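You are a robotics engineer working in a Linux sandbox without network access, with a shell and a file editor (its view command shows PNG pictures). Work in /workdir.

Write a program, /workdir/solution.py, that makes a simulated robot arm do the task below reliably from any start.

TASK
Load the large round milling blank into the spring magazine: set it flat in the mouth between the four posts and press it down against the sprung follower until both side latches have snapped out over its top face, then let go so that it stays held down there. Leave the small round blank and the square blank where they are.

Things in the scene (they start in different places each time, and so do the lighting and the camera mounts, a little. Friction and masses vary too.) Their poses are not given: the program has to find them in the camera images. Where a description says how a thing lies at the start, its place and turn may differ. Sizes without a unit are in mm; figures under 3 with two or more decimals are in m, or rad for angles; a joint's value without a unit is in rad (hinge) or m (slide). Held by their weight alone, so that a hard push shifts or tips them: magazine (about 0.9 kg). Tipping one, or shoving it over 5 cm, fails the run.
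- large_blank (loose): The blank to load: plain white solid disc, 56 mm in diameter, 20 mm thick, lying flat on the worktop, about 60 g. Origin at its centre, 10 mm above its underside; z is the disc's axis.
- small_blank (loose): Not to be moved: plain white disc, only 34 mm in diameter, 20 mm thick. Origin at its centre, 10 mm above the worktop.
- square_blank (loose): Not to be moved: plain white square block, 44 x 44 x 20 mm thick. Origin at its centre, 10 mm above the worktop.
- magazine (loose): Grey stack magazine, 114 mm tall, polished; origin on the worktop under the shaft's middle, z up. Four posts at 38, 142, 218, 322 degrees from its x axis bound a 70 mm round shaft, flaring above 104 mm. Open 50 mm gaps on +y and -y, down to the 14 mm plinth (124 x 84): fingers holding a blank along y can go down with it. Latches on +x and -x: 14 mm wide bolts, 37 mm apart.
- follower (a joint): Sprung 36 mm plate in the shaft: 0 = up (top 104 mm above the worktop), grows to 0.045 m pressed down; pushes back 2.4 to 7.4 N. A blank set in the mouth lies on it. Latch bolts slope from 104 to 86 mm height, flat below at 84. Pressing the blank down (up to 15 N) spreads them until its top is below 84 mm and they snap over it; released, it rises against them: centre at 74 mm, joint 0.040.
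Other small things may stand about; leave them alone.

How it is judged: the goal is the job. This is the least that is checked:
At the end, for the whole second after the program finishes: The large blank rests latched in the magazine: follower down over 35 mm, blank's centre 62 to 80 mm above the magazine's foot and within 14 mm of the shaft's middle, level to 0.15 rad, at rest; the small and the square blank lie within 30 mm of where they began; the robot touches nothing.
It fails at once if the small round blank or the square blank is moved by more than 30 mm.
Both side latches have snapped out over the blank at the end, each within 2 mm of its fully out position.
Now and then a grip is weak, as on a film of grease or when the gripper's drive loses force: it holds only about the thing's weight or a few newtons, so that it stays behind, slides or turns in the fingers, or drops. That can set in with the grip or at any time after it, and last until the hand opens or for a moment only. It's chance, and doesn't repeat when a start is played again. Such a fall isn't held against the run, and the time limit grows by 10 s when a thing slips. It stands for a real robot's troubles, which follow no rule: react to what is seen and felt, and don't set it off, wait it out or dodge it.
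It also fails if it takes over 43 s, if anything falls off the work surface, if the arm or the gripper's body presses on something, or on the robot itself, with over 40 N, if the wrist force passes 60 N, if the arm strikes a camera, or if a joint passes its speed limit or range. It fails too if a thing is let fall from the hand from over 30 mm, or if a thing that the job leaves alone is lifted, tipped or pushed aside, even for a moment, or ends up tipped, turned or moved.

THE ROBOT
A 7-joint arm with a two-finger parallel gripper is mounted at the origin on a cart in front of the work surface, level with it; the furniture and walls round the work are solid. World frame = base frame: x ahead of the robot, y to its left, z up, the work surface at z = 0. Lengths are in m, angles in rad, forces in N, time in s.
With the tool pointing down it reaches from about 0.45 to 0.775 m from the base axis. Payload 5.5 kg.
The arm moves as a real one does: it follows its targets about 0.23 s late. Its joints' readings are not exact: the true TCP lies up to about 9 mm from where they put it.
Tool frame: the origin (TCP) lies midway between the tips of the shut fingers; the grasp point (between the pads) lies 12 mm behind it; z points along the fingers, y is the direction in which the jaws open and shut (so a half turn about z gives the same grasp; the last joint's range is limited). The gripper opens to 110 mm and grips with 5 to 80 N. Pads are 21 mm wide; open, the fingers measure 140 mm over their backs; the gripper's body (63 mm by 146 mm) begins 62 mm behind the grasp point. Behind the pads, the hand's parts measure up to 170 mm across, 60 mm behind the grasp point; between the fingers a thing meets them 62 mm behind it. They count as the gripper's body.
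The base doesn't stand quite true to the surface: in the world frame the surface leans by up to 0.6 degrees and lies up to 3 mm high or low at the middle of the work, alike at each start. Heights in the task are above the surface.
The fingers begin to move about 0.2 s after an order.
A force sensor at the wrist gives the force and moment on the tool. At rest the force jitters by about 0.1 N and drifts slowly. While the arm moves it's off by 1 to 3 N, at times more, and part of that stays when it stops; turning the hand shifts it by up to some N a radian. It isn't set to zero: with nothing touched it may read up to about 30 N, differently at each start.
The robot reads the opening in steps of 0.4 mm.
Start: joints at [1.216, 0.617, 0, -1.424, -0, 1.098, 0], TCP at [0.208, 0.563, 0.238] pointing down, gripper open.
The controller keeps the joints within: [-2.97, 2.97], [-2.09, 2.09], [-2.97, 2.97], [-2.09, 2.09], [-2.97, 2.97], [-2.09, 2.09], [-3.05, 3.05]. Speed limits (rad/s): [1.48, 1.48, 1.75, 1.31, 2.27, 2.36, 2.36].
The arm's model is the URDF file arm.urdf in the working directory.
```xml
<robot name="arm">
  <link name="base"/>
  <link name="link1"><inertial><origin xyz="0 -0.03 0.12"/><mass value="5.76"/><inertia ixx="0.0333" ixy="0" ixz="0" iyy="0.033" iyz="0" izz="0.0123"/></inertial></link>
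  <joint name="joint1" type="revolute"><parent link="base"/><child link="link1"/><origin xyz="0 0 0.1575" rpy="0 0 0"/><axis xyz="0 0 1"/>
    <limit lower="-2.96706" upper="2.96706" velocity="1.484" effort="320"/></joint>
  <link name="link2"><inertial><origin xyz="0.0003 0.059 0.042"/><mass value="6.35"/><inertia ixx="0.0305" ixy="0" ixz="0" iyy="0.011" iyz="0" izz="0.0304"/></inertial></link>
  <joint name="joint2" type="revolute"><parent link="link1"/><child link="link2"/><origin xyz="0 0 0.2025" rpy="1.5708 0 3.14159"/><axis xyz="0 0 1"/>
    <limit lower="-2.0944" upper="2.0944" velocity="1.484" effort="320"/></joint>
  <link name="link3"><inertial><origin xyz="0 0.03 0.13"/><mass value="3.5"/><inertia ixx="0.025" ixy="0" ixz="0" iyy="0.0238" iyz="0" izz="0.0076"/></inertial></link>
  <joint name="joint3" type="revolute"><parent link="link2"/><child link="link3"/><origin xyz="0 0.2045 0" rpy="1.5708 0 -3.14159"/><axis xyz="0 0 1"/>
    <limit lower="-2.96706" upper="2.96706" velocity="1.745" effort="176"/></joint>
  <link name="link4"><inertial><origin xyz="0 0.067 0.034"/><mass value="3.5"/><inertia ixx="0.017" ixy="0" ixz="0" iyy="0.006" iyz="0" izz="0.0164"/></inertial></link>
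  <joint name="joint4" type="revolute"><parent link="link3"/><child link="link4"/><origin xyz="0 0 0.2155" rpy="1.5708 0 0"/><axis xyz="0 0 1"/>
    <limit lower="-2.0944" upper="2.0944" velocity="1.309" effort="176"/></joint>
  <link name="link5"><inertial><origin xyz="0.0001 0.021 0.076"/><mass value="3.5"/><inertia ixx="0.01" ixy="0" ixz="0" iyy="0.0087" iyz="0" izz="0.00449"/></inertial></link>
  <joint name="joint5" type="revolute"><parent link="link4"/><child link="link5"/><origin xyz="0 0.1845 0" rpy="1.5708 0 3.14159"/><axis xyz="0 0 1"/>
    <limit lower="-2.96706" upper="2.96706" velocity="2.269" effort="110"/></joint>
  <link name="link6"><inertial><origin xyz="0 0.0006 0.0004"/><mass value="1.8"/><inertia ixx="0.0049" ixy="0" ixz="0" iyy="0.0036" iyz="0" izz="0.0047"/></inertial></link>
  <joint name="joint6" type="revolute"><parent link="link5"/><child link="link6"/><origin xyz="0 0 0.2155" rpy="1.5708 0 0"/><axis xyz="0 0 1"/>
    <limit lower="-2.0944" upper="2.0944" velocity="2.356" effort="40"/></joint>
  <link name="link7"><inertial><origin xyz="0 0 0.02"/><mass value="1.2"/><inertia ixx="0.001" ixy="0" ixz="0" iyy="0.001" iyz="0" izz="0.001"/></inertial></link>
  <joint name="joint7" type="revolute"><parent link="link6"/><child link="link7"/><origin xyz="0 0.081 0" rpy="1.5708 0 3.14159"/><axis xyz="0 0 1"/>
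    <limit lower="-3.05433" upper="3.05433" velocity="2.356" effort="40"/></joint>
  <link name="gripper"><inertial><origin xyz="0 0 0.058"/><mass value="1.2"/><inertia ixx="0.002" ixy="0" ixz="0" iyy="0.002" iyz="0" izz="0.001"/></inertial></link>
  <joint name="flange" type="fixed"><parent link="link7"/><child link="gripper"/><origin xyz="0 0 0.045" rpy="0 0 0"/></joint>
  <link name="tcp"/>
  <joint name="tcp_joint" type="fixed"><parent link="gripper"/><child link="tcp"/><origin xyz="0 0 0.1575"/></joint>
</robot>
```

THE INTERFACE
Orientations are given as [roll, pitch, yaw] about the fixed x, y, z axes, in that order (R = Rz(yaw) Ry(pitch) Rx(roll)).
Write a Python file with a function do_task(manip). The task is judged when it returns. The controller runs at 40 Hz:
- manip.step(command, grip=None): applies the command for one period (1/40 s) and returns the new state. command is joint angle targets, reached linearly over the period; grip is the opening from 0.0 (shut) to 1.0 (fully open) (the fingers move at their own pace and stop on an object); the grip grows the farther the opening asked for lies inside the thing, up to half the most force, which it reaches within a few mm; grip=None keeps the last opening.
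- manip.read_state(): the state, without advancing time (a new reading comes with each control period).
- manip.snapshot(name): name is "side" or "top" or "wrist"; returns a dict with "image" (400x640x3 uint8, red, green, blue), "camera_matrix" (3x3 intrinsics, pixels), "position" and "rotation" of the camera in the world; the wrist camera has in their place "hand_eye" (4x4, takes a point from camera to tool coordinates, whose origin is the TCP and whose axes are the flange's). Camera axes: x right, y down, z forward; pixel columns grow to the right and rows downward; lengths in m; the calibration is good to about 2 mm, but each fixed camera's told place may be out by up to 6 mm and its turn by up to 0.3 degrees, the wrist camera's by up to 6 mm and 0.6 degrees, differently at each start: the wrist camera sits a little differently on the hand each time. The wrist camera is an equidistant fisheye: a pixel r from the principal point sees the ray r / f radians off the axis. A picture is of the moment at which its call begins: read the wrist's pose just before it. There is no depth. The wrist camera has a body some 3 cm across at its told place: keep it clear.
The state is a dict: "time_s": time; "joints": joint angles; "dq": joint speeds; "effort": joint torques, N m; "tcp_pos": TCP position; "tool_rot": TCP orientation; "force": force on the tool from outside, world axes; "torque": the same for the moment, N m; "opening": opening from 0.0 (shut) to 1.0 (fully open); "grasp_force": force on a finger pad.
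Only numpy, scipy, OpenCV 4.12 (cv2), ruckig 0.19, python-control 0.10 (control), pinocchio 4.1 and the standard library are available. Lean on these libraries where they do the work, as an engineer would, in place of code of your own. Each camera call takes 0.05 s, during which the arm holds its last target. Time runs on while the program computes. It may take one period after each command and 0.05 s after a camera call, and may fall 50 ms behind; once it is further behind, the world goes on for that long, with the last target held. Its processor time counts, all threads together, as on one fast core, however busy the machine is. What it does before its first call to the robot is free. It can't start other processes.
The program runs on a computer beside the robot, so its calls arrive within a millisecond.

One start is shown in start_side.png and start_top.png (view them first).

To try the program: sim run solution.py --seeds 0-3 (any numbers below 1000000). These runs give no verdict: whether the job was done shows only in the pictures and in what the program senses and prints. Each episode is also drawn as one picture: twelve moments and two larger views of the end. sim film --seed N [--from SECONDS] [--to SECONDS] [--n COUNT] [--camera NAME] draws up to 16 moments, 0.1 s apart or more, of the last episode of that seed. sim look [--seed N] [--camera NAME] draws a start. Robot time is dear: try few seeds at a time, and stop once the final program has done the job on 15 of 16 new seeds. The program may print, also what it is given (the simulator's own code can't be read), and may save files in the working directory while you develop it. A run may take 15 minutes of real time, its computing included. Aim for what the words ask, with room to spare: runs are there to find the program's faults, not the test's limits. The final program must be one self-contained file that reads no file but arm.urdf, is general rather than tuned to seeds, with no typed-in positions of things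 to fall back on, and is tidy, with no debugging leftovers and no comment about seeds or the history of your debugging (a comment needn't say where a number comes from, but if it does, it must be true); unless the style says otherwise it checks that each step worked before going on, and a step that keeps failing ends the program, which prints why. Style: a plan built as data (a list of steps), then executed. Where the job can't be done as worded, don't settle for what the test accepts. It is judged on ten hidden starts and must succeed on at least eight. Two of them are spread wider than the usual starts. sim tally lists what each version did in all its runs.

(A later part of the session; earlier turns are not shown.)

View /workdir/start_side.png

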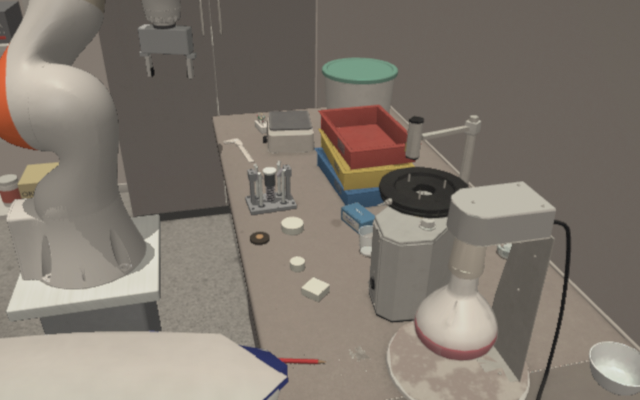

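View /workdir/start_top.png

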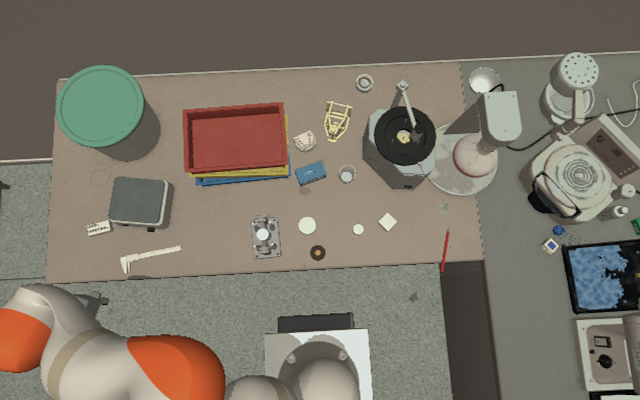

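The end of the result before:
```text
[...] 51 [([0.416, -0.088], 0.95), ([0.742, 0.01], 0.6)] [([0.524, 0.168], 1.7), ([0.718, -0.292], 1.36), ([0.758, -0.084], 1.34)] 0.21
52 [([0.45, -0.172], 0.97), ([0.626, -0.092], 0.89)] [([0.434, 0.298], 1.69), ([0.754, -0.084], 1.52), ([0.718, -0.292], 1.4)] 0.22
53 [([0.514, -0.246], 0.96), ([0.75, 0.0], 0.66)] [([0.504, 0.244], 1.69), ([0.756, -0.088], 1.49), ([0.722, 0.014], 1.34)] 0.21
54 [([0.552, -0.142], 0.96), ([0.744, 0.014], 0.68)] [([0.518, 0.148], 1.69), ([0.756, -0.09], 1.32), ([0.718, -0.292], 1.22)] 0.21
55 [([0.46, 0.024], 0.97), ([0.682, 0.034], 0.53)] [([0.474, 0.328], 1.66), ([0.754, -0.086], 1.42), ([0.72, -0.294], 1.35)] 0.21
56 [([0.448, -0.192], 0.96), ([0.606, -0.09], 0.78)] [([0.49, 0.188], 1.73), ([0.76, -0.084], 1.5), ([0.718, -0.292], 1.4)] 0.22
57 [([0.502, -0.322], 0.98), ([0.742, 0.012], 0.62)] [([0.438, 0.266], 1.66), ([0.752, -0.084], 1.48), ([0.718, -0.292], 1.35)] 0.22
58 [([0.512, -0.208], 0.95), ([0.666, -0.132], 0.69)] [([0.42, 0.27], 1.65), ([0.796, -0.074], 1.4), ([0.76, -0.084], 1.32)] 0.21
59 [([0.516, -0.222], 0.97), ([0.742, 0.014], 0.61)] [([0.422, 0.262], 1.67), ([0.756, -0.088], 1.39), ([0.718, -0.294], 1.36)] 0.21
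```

```bash
cd /workdir; cat > dev/lib.py <<'E'
import numpy as np, pinocchio as pin, cv2, pickle
from ruckig import Ruckig, InputParameter, Trajectory
from scipy.spatial.transform import Rotation as Ro
DT=0.025
class Arm:
    def __init__(s,m):
        s.m=m; s.model=pin.buildModelFromUrdf('arm.urdf'); s.data=s.model.createData(); s.f=s.model.getFrameId('tcp')
        s.st=m.read_state(); s.q=np.array(s.st['joints']); s.q[[2,4]]=0
        p=s.st['tcp_pos']; s.c=np.array([np.arctan2(p[1],p[0]),np.hypot(p[0],p[1]),p[2],s.q[6]]); s.log=[]; s.pics=[]
    def ik(s,c):
        az,r,z,roll=c
        goal=pin.SE3(pin.rpy.rpyToMatrix(np.pi,0,az-np.pi-roll),np.array([r*np.cos(az),r*np.sin(az),z]))
        q=s.q.copy(); free=[0,1,3,4,5,6]
        for _ in range(30):
            J=pin.computeFrameJacobian(s.model,s.data,q,s.f); pin.framesForwardKinematics(s.model,s.data,q)
            e=pin.log6(s.data.oMf[s.f].actInv(goal)).vector
            if np.linalg.norm(e)<1e-6: break
            q[free]+=np.linalg.solve(J[:,free],e)
        return q
    def step(s,g=None):
        s.q=s.ik(s.c); s.st=s.m.step(s.q,g); s.log.append(dict(s.st,c=s.c.copy()))
    def wait(s,t,g=None):
        for _ in range(round(t/DT)): s.step(g)
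    def move(s,p,head,v=0.3):
        az=np.arctan2(p[1],p[0]); roll=np.clip((az-head+np.pi)%(2*np.pi)-np.pi,-3,3)
        i=InputParameter(4); i.current_position=s.c; i.target_position=[az,np.hypot(p[0],p[1]),p[2],roll]
        i.max_velocity=[0.9,min(v,.2),v,1.8]; i.max_acceleration=[2,.8,.8,5]; i.max_jerk=[10,5,5,25]
        T=Trajectory(4); Ruckig(4).calculate(i,T)
        for t in np.arange(DT,T.duration+DT,DT):
            s.c=np.array(T.at_time(min(t,T.duration))[0]); s.step()
    def pic(s,n='wrist'):
        st=s.m.read_state(); d=s.m.snapshot(n); d['st']=st; d['name']=n; s.pics.append(d); return d
E
cat dev/lib.py - > dev/p1.py <<'E'
def do_task(m):
    a=Arm(m); a.pic('top'); a.pic('side'); a.pic()
    M=(0.51,0.176); B=(0.446,0.092)
    for p,h in [((*M,.17),0),((*M,.17),-1.2),((*M,.17),1.8),((*M,.17),-2.6),((*B,.17),-2.6),((*B,.17),-1.4),((.5,-.1,.2),-2.8)]:
        a.move(p,h); a.wait(.8); a.pic()
    a.wait(1.2,.7); a.pic(); a.wait(1.2,.3); a.pic(); a.wait(1.2,0); a.pic()
    pickle.dump((a.pics,a.log),open('dev/p1.pkl','wb'))
E
sim run dev/p1.py --seeds 23; python3 -c "
import pickle,cv2,numpy as np
P,L=pickle.load(open('dev/p1.pkl','rb'))
im=[p['image'][...,::-1] for p in P[3:]]
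cv2.imwrite('m.png',np.vstack([np.hstack(im[i:i+2]) for i in range(0,10,2)]))
cv2.imwrite('m2.png',cv2.resize(im[0][50:350,120:520],None,fx=3,fy=3,interpolation=cv2.INTER_CUBIC))
print(P[3]['hand_eye'],P[3]['camera_matrix'])
for l in L[:130:4]+L[-150::4]: print(round(l['time_s'],2),np.round(l['c'],4),np.round(l['tcp_pos'],4),np.round(l['force'],1),round(l['opening'],3))
"
```

View /workdir/m.png

View /workdir/m2.png

```text
seed 23: ran (22.55 s)
  peaks (forces smoothed over 0.04 s; joint_speed as a share of its limit): {'wrist_N': 2.48, 'joint_speed': 0.76}
seed 23 drawn, picture: /workdir/pics/film_2_23.png
1 run
[[ 5.16593414e-04  9.49854291e-01  3.12692434e-01 -8.03297993e-02]
 [-9.99998784e-01  3.06196507e-05  1.55906739e-03 -1.08218287e-02]
 [ 1.47131232e-03 -3.12692860e-01  9.49853152e-01 -1.38376268e-01]
 [ 0.00000000e+00  0.00000000e+00  0.00000000e+00  1.00000000e+00]] [[309.70691629   0.         323.13461698]
 [  0.         309.70691629 203.5652372 ]
 [  0.           0.           1.        ]]
0.17 [1.216e+00 6.000e-01 2.375e-01 1.000e-04] [0.2085 0.5627 0.2375] [-17.5  11.1  -1.8] 1.0
0.28 [1.2127 0.5985 0.2359 0.0079] [0.2085 0.5626 0.2375] [-17.6  11.3  -1.8] 1.0
0.38 [1.197  0.5944 0.2315 0.0298] [0.2091 0.5617 0.2368] [-18.2  12.4  -1.3] 1.0
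0.47 [1.162  0.5903 0.2268 0.0528] [0.2125 0.5582 0.2346] [-19.4  12.3  -1.2] 1.0
0.57 [1.107  0.5861 0.2221 0.0759] [0.222  0.5512 0.2311] [-20.1  11.1  -0.7] 1.0
0.68 [1.0327 0.5819 0.2174 0.099 ] [0.2399 0.5397 0.227 ] [-21.2  12.7  -1.8] 1.0
0.78 [0.946  0.5777 0.2127 0.1221] [0.2663 0.5227 0.2226] [-20.3  13.5  -1.4] 1.0
0.88 [0.856  0.5736 0.208  0.1452] [0.2996 0.4997 0.218 ] [-18.3  14.   -3.2] 1.0
0.97 [0.766  0.5694 0.2033 0.1682] [0.3359 0.471  0.2134] [-17.5  12.3  -2. ] 1.0
1.07 [0.676  0.5652 0.1986 0.1913] [0.3721 0.4376 0.2087] [-17.6  11.4  -1.1] 1.0
1.18 [0.5861 0.561  0.1939 0.2144] [0.406  0.4003 0.204 ] [-16.4  12.5  -2.8] 1.0
1.27 [0.5009 0.5569 0.1892 0.2375] [0.4367 0.3601 0.1993] [-17.3  11.   -1.1] 1.0
1.38 [0.4298 0.5527 0.1846 0.2606] [0.4631 0.3182 0.1946] [-15.4  10.   -2.1] 1.0
1.48 [0.3784 0.5485 0.1799 0.2836] [0.4836 0.2777 0.1899] [-15.9   8.9  -2.4] 1.0
1.57 [0.3471 0.5443 0.1752 0.3067] [0.4976 0.2424 0.1852] [-15.7   7.4  -0.6] 1.0
1.68 [0.3343 0.5405 0.171  0.3272] [0.5055 0.2148 0.1805] [-16.7   8.7  -1.4] 1.0
1.77 [0.3323 0.5395 0.17   0.3323] [0.5088 0.1961 0.1762] [-16.7   8.4  -2.3] 1.0
1.88 [0.3323 0.5395 0.17   0.3323] [0.5097 0.1856 0.1731] [-17.8   8.7  -2.7] 1.0
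1.98 [0.3323 0.5395 0.17   0.3323] [0.5099 0.1804 0.1715] [-17.9   9.6  -2.3] 1.0
2.08 [0.3323 0.5395 0.17   0.3323] [0.51   0.178  0.1707] [-17.7  10.4  -2. ] 1.0
2.17 [0.3323 0.5395 0.17   0.3323] [0.51   0.1769 0.1703] [-17.9  10.4  -1.6] 1.0
2.27 [0.3323 0.5395 0.17   0.3323] [0.51   0.1764 0.1701] [-17.7  10.7  -1.9] 1.0
2.38 [0.3323 0.5395 0.17   0.3323] [0.51   0.1762 0.1701] [-17.8  10.7  -2.1] 1.0
2.48 [0.3323 0.5395 0.17   0.3323] [0.51   0.1761 0.17  ] [-17.7  10.6  -2. ] 1.0
2.58 [0.3323 0.5395 0.17   0.3323] [0.51  0.176 0.17 ] [-17.7  10.8  -1.8] 1.0
2.73 [0.3323 0.5395 0.17   0.3341] [0.51  0.176 0.17 ] [-17.7  10.6  -2. ] 1.0
2.83 [0.3323 0.5395 0.17   0.3546] [0.51  0.176 0.17 ] [-17.7  10.6  -1.7] 1.0
2.92 [0.3323 0.5395 0.17   0.4172] [0.51  0.176 0.17 ] [-17.5  10.9  -1.8] 1.0
3.02 [0.3323 0.5395 0.17   0.5297] [0.51  0.176 0.17 ] [-18.   11.   -1.9] 1.0
3.12 [0.3323 0.5395 0.17   0.6859] [0.51  0.176 0.17 ] [-17.9  10.1  -2.2] 1.0
3.23 [0.3323 0.5395 0.17   0.8633] [0.51  0.176 0.17 ] [-17.7  11.4  -1.9] 1.0
3.33 [0.3323 0.5395 0.17   1.0433] [0.51  0.176 0.17 ] [-18.   11.7  -1.5] 1.0
3.42 [0.3323 0.5395 0.17   1.218 ] [0.51  0.176 0.17 ] [-17.8  10.9  -2.7] 1.0
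17.32 [-0.1974  0.5099  0.2     2.6026] [ 0.5    -0.0999  0.2   ] [-18.6  11.5  -2. ] 1.0
17.43 [-0.1974  0.5099  0.2     2.6026] [ 0.5 -0.1  0.2] [-18.6  11.5  -2. ] 1.0
17.57 [-0.1974  0.5099  0.2     2.6026] [ 0.5 -0.1  0.2] [-18.5  11.4  -1.9] 1.0
17.68 [-0.1974  0.5099  0.2     2.6026] [ 0.5 -0.1  0.2] [-18.5  11.5  -1.9] 1.0
17.77 [-0.1974  0.5099  0.2     2.6026] [ 0.5 -0.1  0.2] [-18.6  11.5  -1.8] 0.847
17.88 [-0.1974  0.5099  0.2     2.6026] [ 0.5 -0.1  0.2] [-18.5  11.3  -2. ] 0.717
17.98 [-0.1974  0.5099  0.2     2.6026] [ 0.5 -0.1  0.2] [-18.6  11.5  -1.9] 0.701
18.07 [-0.1974  0.5099  0.2     2.6026] [ 0.5 -0.1  0.2] [-18.6  11.4  -1.9] 0.701
18.18 [-0.1974  0.5099  0.2     2.6026] [ 0.5 -0.1  0.2] [-18.6  11.4  -1.9] 0.701
18.27 [-0.1974  0.5099  0.2     2.6026] [ 0.5 -0.1  0.2] [-18.6  11.5  -1.9] 0.701
18.38 [-0.1974  0.5099  0.2     2.6026] [ 0.5 -0.1  0.2] [-18.6  11.3  -1.9] 0.701
18.48 [-0.1974  0.5099  0.2     2.6026] [ 0.5 -0.1  0.2] [-18.6  11.4  -1.9] 0.701
18.57 [-0.1974  0.5099  0.2     2.6026] [ 0.5 -0.1  0.2] [-18.6  11.5  -1.9] 0.701
18.68 [-0.1974  0.5099  0.2     2.6026] [ 0.5 -0.1  0.2] [-18.6  11.4  -2. ] 0.701
18.82 [-0.1974  0.5099  0.2     2.6026] [ 0.5 -0.1  0.2] [-18.5  11.4  -2. ] 0.701
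18.93 [-0.1974  0.5099  0.2     2.6026] [ 0.5 -0.1  0.2] [-18.5  11.3  -1.9] 0.701
19.02 [-0.1974  0.5099  0.2     2.6026] [ 0.5 -0.1  0.2] [-18.6  11.3  -1.9] 0.545
19.12 [-0.1974  0.5099  0.2     2.6026] [ 0.5 -0.1  0.2] [-18.6  11.3  -1.8] 0.335
19.23 [-0.1974  0.5099  0.2     2.6026] [ 0.5 -0.1  0.2] [-18.5  11.5  -1.9] 0.306
19.32 [-0.1974  0.5099  0.2     2.6026] [ 0.5 -0.1  0.2] [-18.5  11.4  -1.9] 0.299
19.43 [-0.1974  0.5099  0.2     2.6026] [ 0.5 -0.1  0.2] [-18.5  11.5  -2. ] 0.299
19.52 [-0.1974  0.5099  0.2     2.6026] [ 0.5 -0.1  0.2] [-18.5  11.5  -1.9] 0.299
19.62 [-0.1974  0.5099  0.2     2.6026] [ 0.5 -0.1  0.2] [-18.6  11.4  -1.9] 0.299
19.73 [-0.1974  0.5099  0.2     2.6026] [ 0.5 -0.1  0.2] [-18.5  11.4  -1.9] 0.299
19.82 [-0.1974  0.5099  0.2     2.6026] [ 0.5 -0.1  0.2] [-18.5  11.4  -1.9] 0.299
19.93 [-0.1974  0.5099  0.2     2.6026] [ 0.5 -0.1  0.2] [-18.5  11.5  -2. ] 0.299
20.07 [-0.1974  0.5099  0.2     2.6026] [ 0.5 -0.1  0.2] [-18.5  11.5  -1.9] 0.299
20.18 [-0.1974  0.5099  0.2     2.6026] [ 0.5 -0.1  0.2] [-18.5  11.4  -2.1] 0.299
20.27 [-0.1974  0.5099  0.2     2.6026] [ 0.5 -0.1  0.2] [-18.6  11.4  -1.8] 0.146
20.38 [-0.1974  0.5099  0.2     2.6026] [ 0.5 -0.1  0.2] [-18.5  11.3  -2. ] 0.017
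20.48 [-0.1974  0.5099  0.2     2.6026] [ 0.5 -0.1  0.2] [-18.5  11.4  -1.9] 0.003
20.57 [-0.1974  0.5099  0.2     2.6026] [ 0.5 -0.1  0.2] [-18.5  11.4  -1.9] 0.003
20.68 [-0.1974  0.5099  0.2     2.6026] [ 0.5 -0.1  0.2] [-18.5  11.4  -2. ] 0.003
20.77 [-0.1974  0.5099  0.2     2.6026] [ 0.5 -0.1  0.2] [-18.6  11.4  -1.9] 0.003
20.88 [-0.1974  0.5099  0.2     2.6026] [ 0.5 -0.1  0.2] [-18.6  11.4  -2. ] 0.003
20.98 [-0.1974  0.5099  0.2     2.6026] [ 0.5 -0.1  0.2] [-18.5  11.4  -1.9] 0.003
21.07 [-0.1974  0.5099  0.2     2.6026] [ 0.5 -0.1  0.2] [-18.5  11.4  -1.9] 0.003
21.18 [-0.1974  0.5099  0.2     2.6026] [ 0.5 -0.1  0.2] [-18.6  11.4  -1.9] 0.003
```

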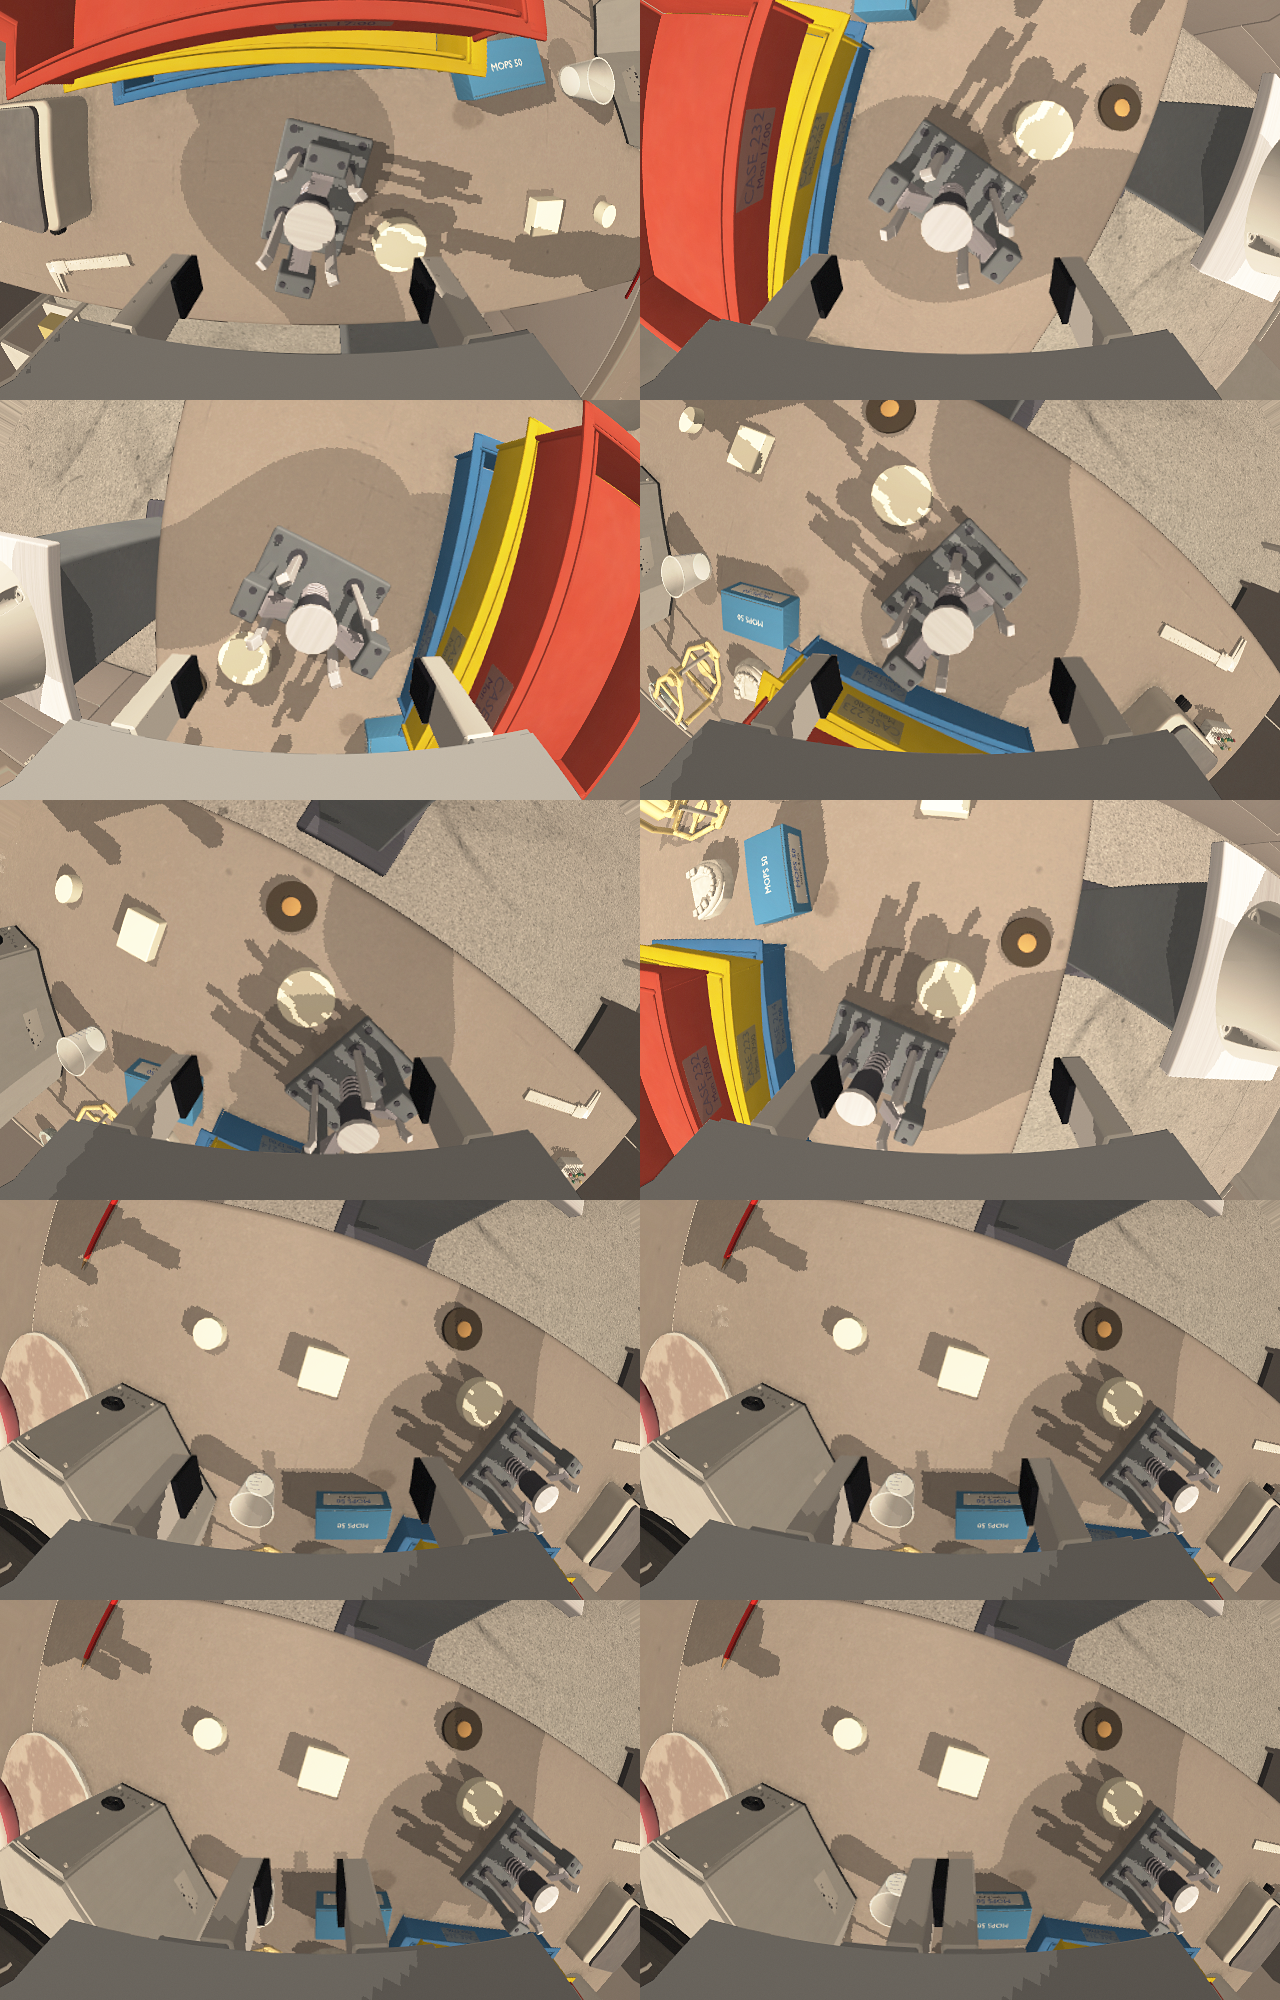

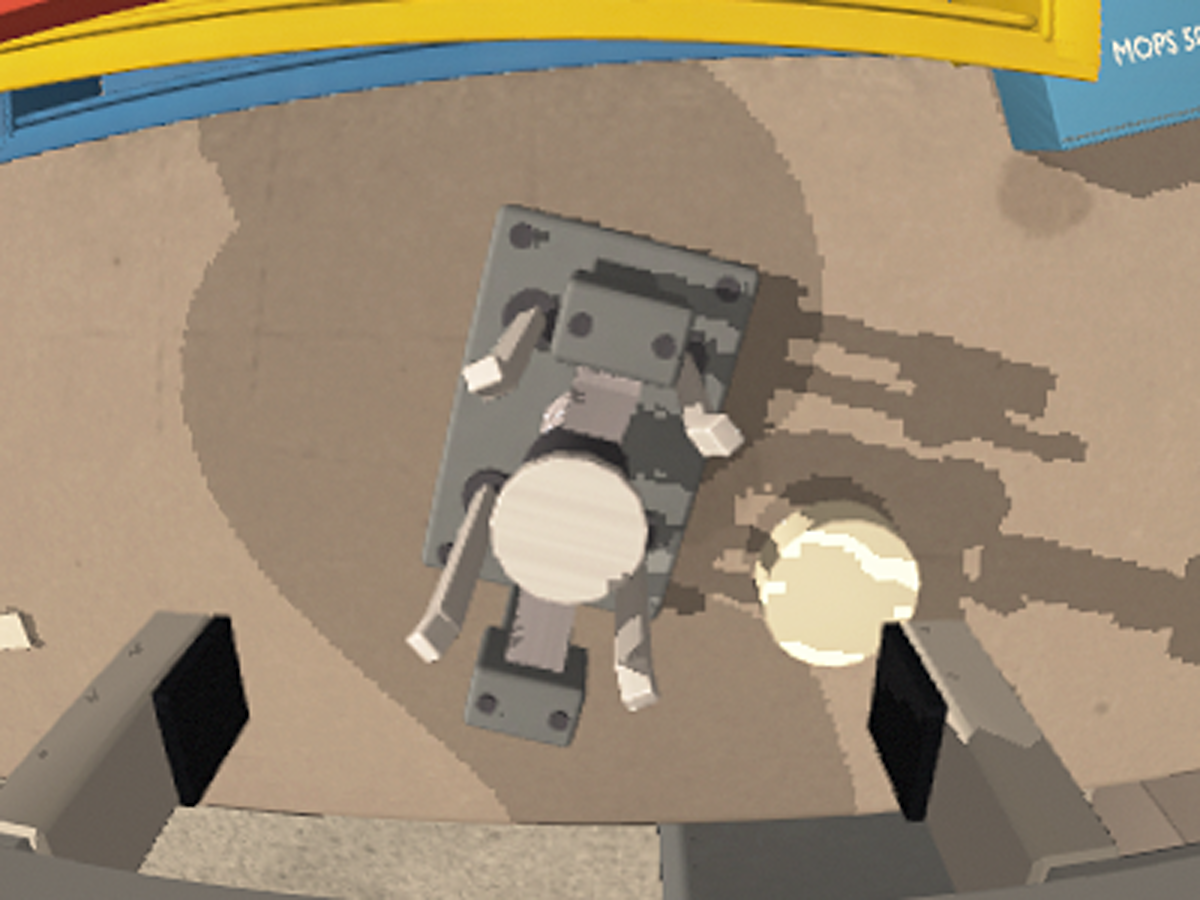

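```bash
cd /workdir; cat > dev/c1.py <<'E'
import pickle,cv2,numpy as np
from scipy.spatial.transform import Rotation as Ro
from scipy.optimize import least_squares
from scipy.ndimage import map_coordinates
np.set_printoptions(precision=2,suppress=True)
P,L=pickle.load(open('dev/p1.pkl','rb'))
K=P[3]['camera_matrix'];H=P[3]['hand_eye']
def he(d):
    T=H.copy();T[:3,:3]=Ro.from_rotvec(d[3:]).as_matrix()@H[:3,:3];T[:3,3]+=d[:3];return T
def tool(p):
    T=np.eye(4);T[:3,:3]=Ro.from_euler('xyz',p['st']['tool_rot']).as_matrix();T[:3,3]=p['st']['tcp_pos'];return T
def proj(T,X):
    p=(X-T[:3,3])@T[:3,:3];r=np.hypot(p[:,0],p[:,1]);return p[:,:2]*(np.arctan2(r,p[:,2])/r)[:,None]*K[0,0]+K[:2,2]
def pts(p,seed,lo,hi):
    g=cv2.cvtColor(p['image'],cv2.COLOR_RGB2GRAY).astype('f');out=[]
    for a in np.linspace(0,2*np.pi,90,endpoint=False):
        r=np.arange(lo,hi,.1);v=map_coordinates(cv2.GaussianBlur(g,(0,0),.7),[seed[1]+r*np.sin(a),seed[0]+r*np.cos(a)],order=3)
        k=r[np.argmin(np.diff(v))]+.05;out.append([seed[0]+k*np.cos(a),seed[1]+k*np.sin(a)])
    return np.array(out)
def back(T,uv,z):
    d=(uv-K[:2,2])/K[0,0];t=np.hypot(*d.T);r=np.c_[d*(np.sin(t)/t)[:,None],np.cos(t)]@T[:3,:3].T
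    return T[:3,3]+r*((z-T[2,3])/r[:,2])[:,None]
obs=[(3,0,(310,225),20,32),(4,0,(306,228),20,32),(5,0,(311,229),20,32),(6,0,(308,230),20,32),
(4,1,(404,129),24,35),(6,1,(261,95),24,35),(7,1,(306,198),24,33),(8,1,(306,190),24,33)]
E=[pts(P[i],s,lo,hi) for i,o,s,lo,hi in obs]
def res(x):
    r=[]
    for (i,o,*_),e in zip(obs,E):
        c=x[6+4*o:10+4*o];X=back(tool(P[i])@he(x[:6]),e,c[2]);r+=list((np.hypot(*(X[:,:2]-c[:2]).T)-c[3])*1e3)
    return np.r_[r,x[:3]/.004,x[3:6]/.006]
s=least_squares(res,[0]*6+[.51,.176,.104,.018,.446,.092,.02,.028],loss='soft_l1',f_scale=.3,x_scale=1e-3)
print(s.x*1e3,np.median(abs(s.fun)))
T=he(s.x[:6])
for (i,o,*_),e in zip(obs,E):
    f=least_squares(lambda c:(np.hypot(*(back(tool(P[i])@T,e,c[2])[:,:2]-c[:2]).T)-[.018,.028][o])*1e3,s.x[6+4*o:9+4*o],loss='cauchy',f_scale=.3,x_scale=1e-3);print(i,o,f.x*1e3)
# pads
def hull_res(x,T):
    r=[]
    for i in (2,3,4,6,7,9,10,11):
        g=P[i]['image'].max(2);op=P[i]['st']['opening']*.055
        for sg in (-1,1):
            y0=op+x[0];c=np.array([[a,sg*b,z] for a in(-x[1]+x[5],x[1]+x[5]) for b in (y0,y0+x[2]) for z in (x[3],x[4])])+[0,x[6],0]
            h=cv2.convexHull(proj(T,c).astype('f'))
            if (i,sg) not in C:
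                n,lab=cv2.connectedComponents((g<40).astype('u1'));u=proj(T,c.mean(0)[None])[0].astype(int)
                sub=lab[u[1]-8:u[1]+8,u[0]-8:u[0]+8];l=np.bincount(sub[sub>0]).argmax()
                big=cv2.resize((lab==l).astype('f'),None,fx=4,fy=4)>.5
                C[i,sg]=(max(cv2.findContours(big.astype('u1'),0,1)[0],key=len)[::6,0]+.5)/4-.5
            r+=[cv2.pointPolygonTest(h,tuple(map(float,p)),True) for p in C[i,sg]]
    return np.array(r)
C={}
f=least_squares(lambda x:hull_res(x/1e3-.1,T),np.array([0,10.5,2,-24,0,0,0])+100,diff_step=1e-3,loss='soft_l1',f_scale=.5)
print('y0,halfw,thick,z0,z1,dx,dy',f.x-100,np.median(abs(f.fun)))
im=cv2.resize(P[3]['image'][240:340,150:460,::-1],None,fx=5,fy=5,interpolation=cv2.INTER_NEAREST)
cv2.imwrite('m.png',np.vstack([im,cv2.resize(P[12]['image'][240:340,150:460,::-1],None,fx=5,fy=5,interpolation=cv2.INTER_NEAREST)]))
print(P[3]['image'][285,170:205].max(1))
E
python3 dev/c1.py
```

View /workdir/m.png

```text
[ -0.74  -0.25   0.    -2.64  -6.03   4.84 511.78 175.97 114.17  17.77
 453.48  88.34  30.18  27.66] 0.1641176528606493
3 0 [510.66 176.02 111.56]
4 0 [511.46 177.27 111.05]
5 0 [511.57 177.25 116.38]
6 0 [513.2  176.5  110.76]
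4 1 [452.36  88.18  26.3 ]
6 1 [453.73  87.49  26.32]
7 1 [454.57  88.73  26.69]
8 1 [453.59  88.96  27.85]
y0,halfw,thick,z0,z1,dx,dy [  0.12  10.25   2.45 -32.31  -6.41  -0.47  -0.  ] 0.3449165672247014
[104  59  27  23  18  18  16  15  13  13  14  18  14  12  14  14  14  15
  13  11  13  12  13  14  13  16  14  13  15  13   9   6  93 193 188]
```

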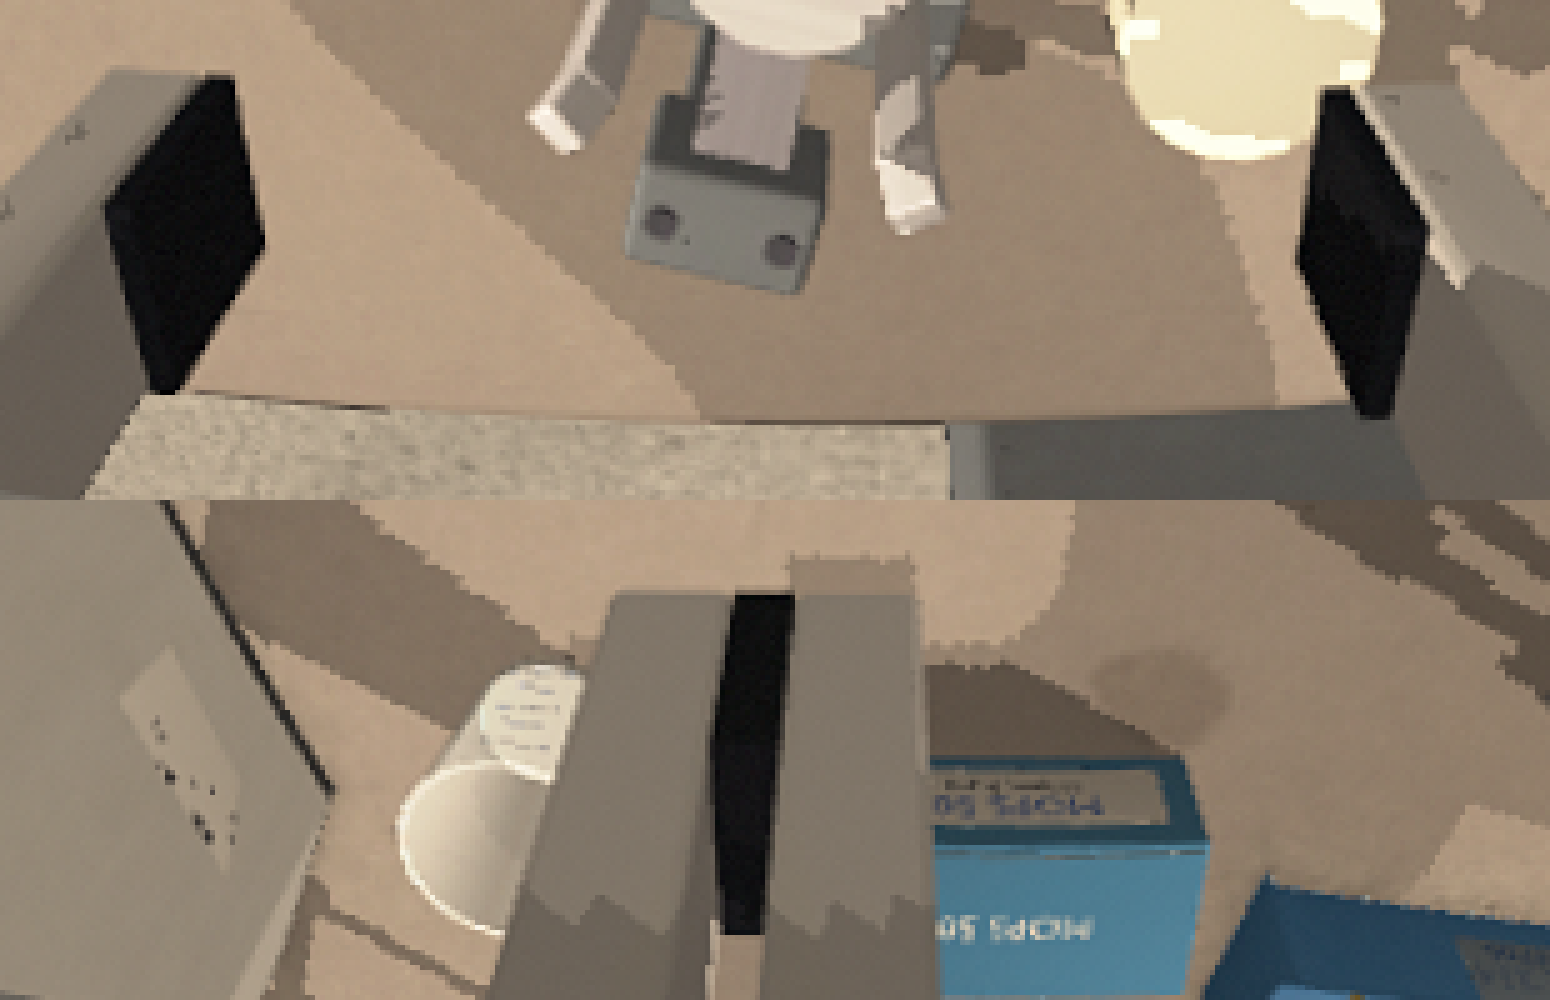

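```bash
cd /workdir; sed '/^def res(x)/,$d' dev/c1.py > dev/c2.py; cat >> dev/c2.py <<'E'
def box(op,sg,g):
    return np.array([[a,sg*b,z] for a in(-g[0],g[0]) for b in (op,op+g[1]) for z in (-g[2],0)])
T0=he(np.array([-.7,-.25,6.4,-2.6,-6,4.8])/1e3);g0=np.array([10.25,2.45,26])/1e3
PE=[]
for i in (2,3,4,6,7,9,10,11):
    g=cv2.cvtColor(P[i]['image'],cv2.COLOR_RGB2GRAY).astype('f');op=P[i]['st']['opening']*.055
    for sg in(-1,1):
        uv=proj(T0,box(op,sg,g0));h=cv2.convexHull(uv.astype('f'),returnPoints=False)[:,0]
        for a,b in zip(h,np.roll(h,-1)):
            d=uv[b]-uv[a];l=np.hypot(*d);n=np.array([d[1],-d[0]])/l
            if n@(uv[a]-uv.mean(0))<0:n=-n
            for t in np.arange(2.5,l-2,2)/l:
                p=uv[a]+d*t;r=np.arange(-3,3,.1);v=map_coordinates(g,(p+r[:,None]*n).T[::-1],order=1)
                mid=(v[0]+v[-1])/2
                if v[0]<35 and v[-1]>60: PE.append((op,sg,a,b,t,p+n*r[np.argmax(v>mid)],n))
def res(x,fixg=None):
    r=[];T=he(x[:6]);K[0,0]=f0*(1+x[16])
    for (i,o,*_),e in zip(obs,E):
        c=x[6+3*o:9+3*o];X=back(tool(P[i])@T,e,c[2]);r+=list((np.hypot(*(X[:,:2]-c[:2]).T)-[.018,.028][o]-x[17+o])*1e3)
    for op,sg,a,b,t,p,n in PE:
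        B=box(op,sg,x[12:15]);r.append((proj(T,(B[a]*(1-t)+B[b]*t)[None])[0]-p)@n+x[15]*1e3)
    return np.r_[r,x[:3]/.004,x[3:6]/.006,x[16]/.004]
f0=K[0,0]
s=least_squares(res,[0,0,.006,0,0,0,.51,.176,.104,.446,.092,.02,*g0,0,0,0,0],loss='soft_l1',f_scale=.3,x_scale=1e-3)
print(s.x*1e3,np.median(abs(s.fun[:720])),np.median(abs(s.fun[720:])))
print(np.sqrt(np.diag(np.linalg.inv(s.jac.T@s.jac)))*300)
T=he(s.x[:6])
for (i,o,*_),e in zip(obs,E):
    f=least_squares(lambda c:(np.hypot(*(back(tool(P[i])@T,e,c[2])[:,:2]-c[:2]).T)-[.018,.028][o])*1e3,s.x[6+3*o:9+3*o],loss='cauchy',f_scale=.3,x_scale=1e-3);print(i,o,f.x*1e3)
E
python3 dev/c2.py
```

```text
[ -0.19   0.37   6.15  -2.62  -7.75  -1.64 511.78 175.99 108.6  453.89
  88.25  24.09  10.33   2.63  26.09   0.37  -0.32  -0.29  -0.31] 0.20076885847330855 0.10849848026945769
[0.08 0.05 0.23 0.24 0.55 0.3  0.03 0.03 0.14 0.05 0.06 0.21 0.03 0.04
 0.09 0.05 1.17 0.02 0.03]
3 0 [510.37 176.11 105.27]
4 0 [511.43 177.58 104.76]
5 0 [511.55 176.94 110.07]
6 0 [513.49 176.6  104.46]
4 1 [452.96  87.93  20.19]
6 1 [454.44  87.11  20.28]
7 1 [454.74  88.78  20.42]
8 1 [453.67  89.14  21.6 ]
```

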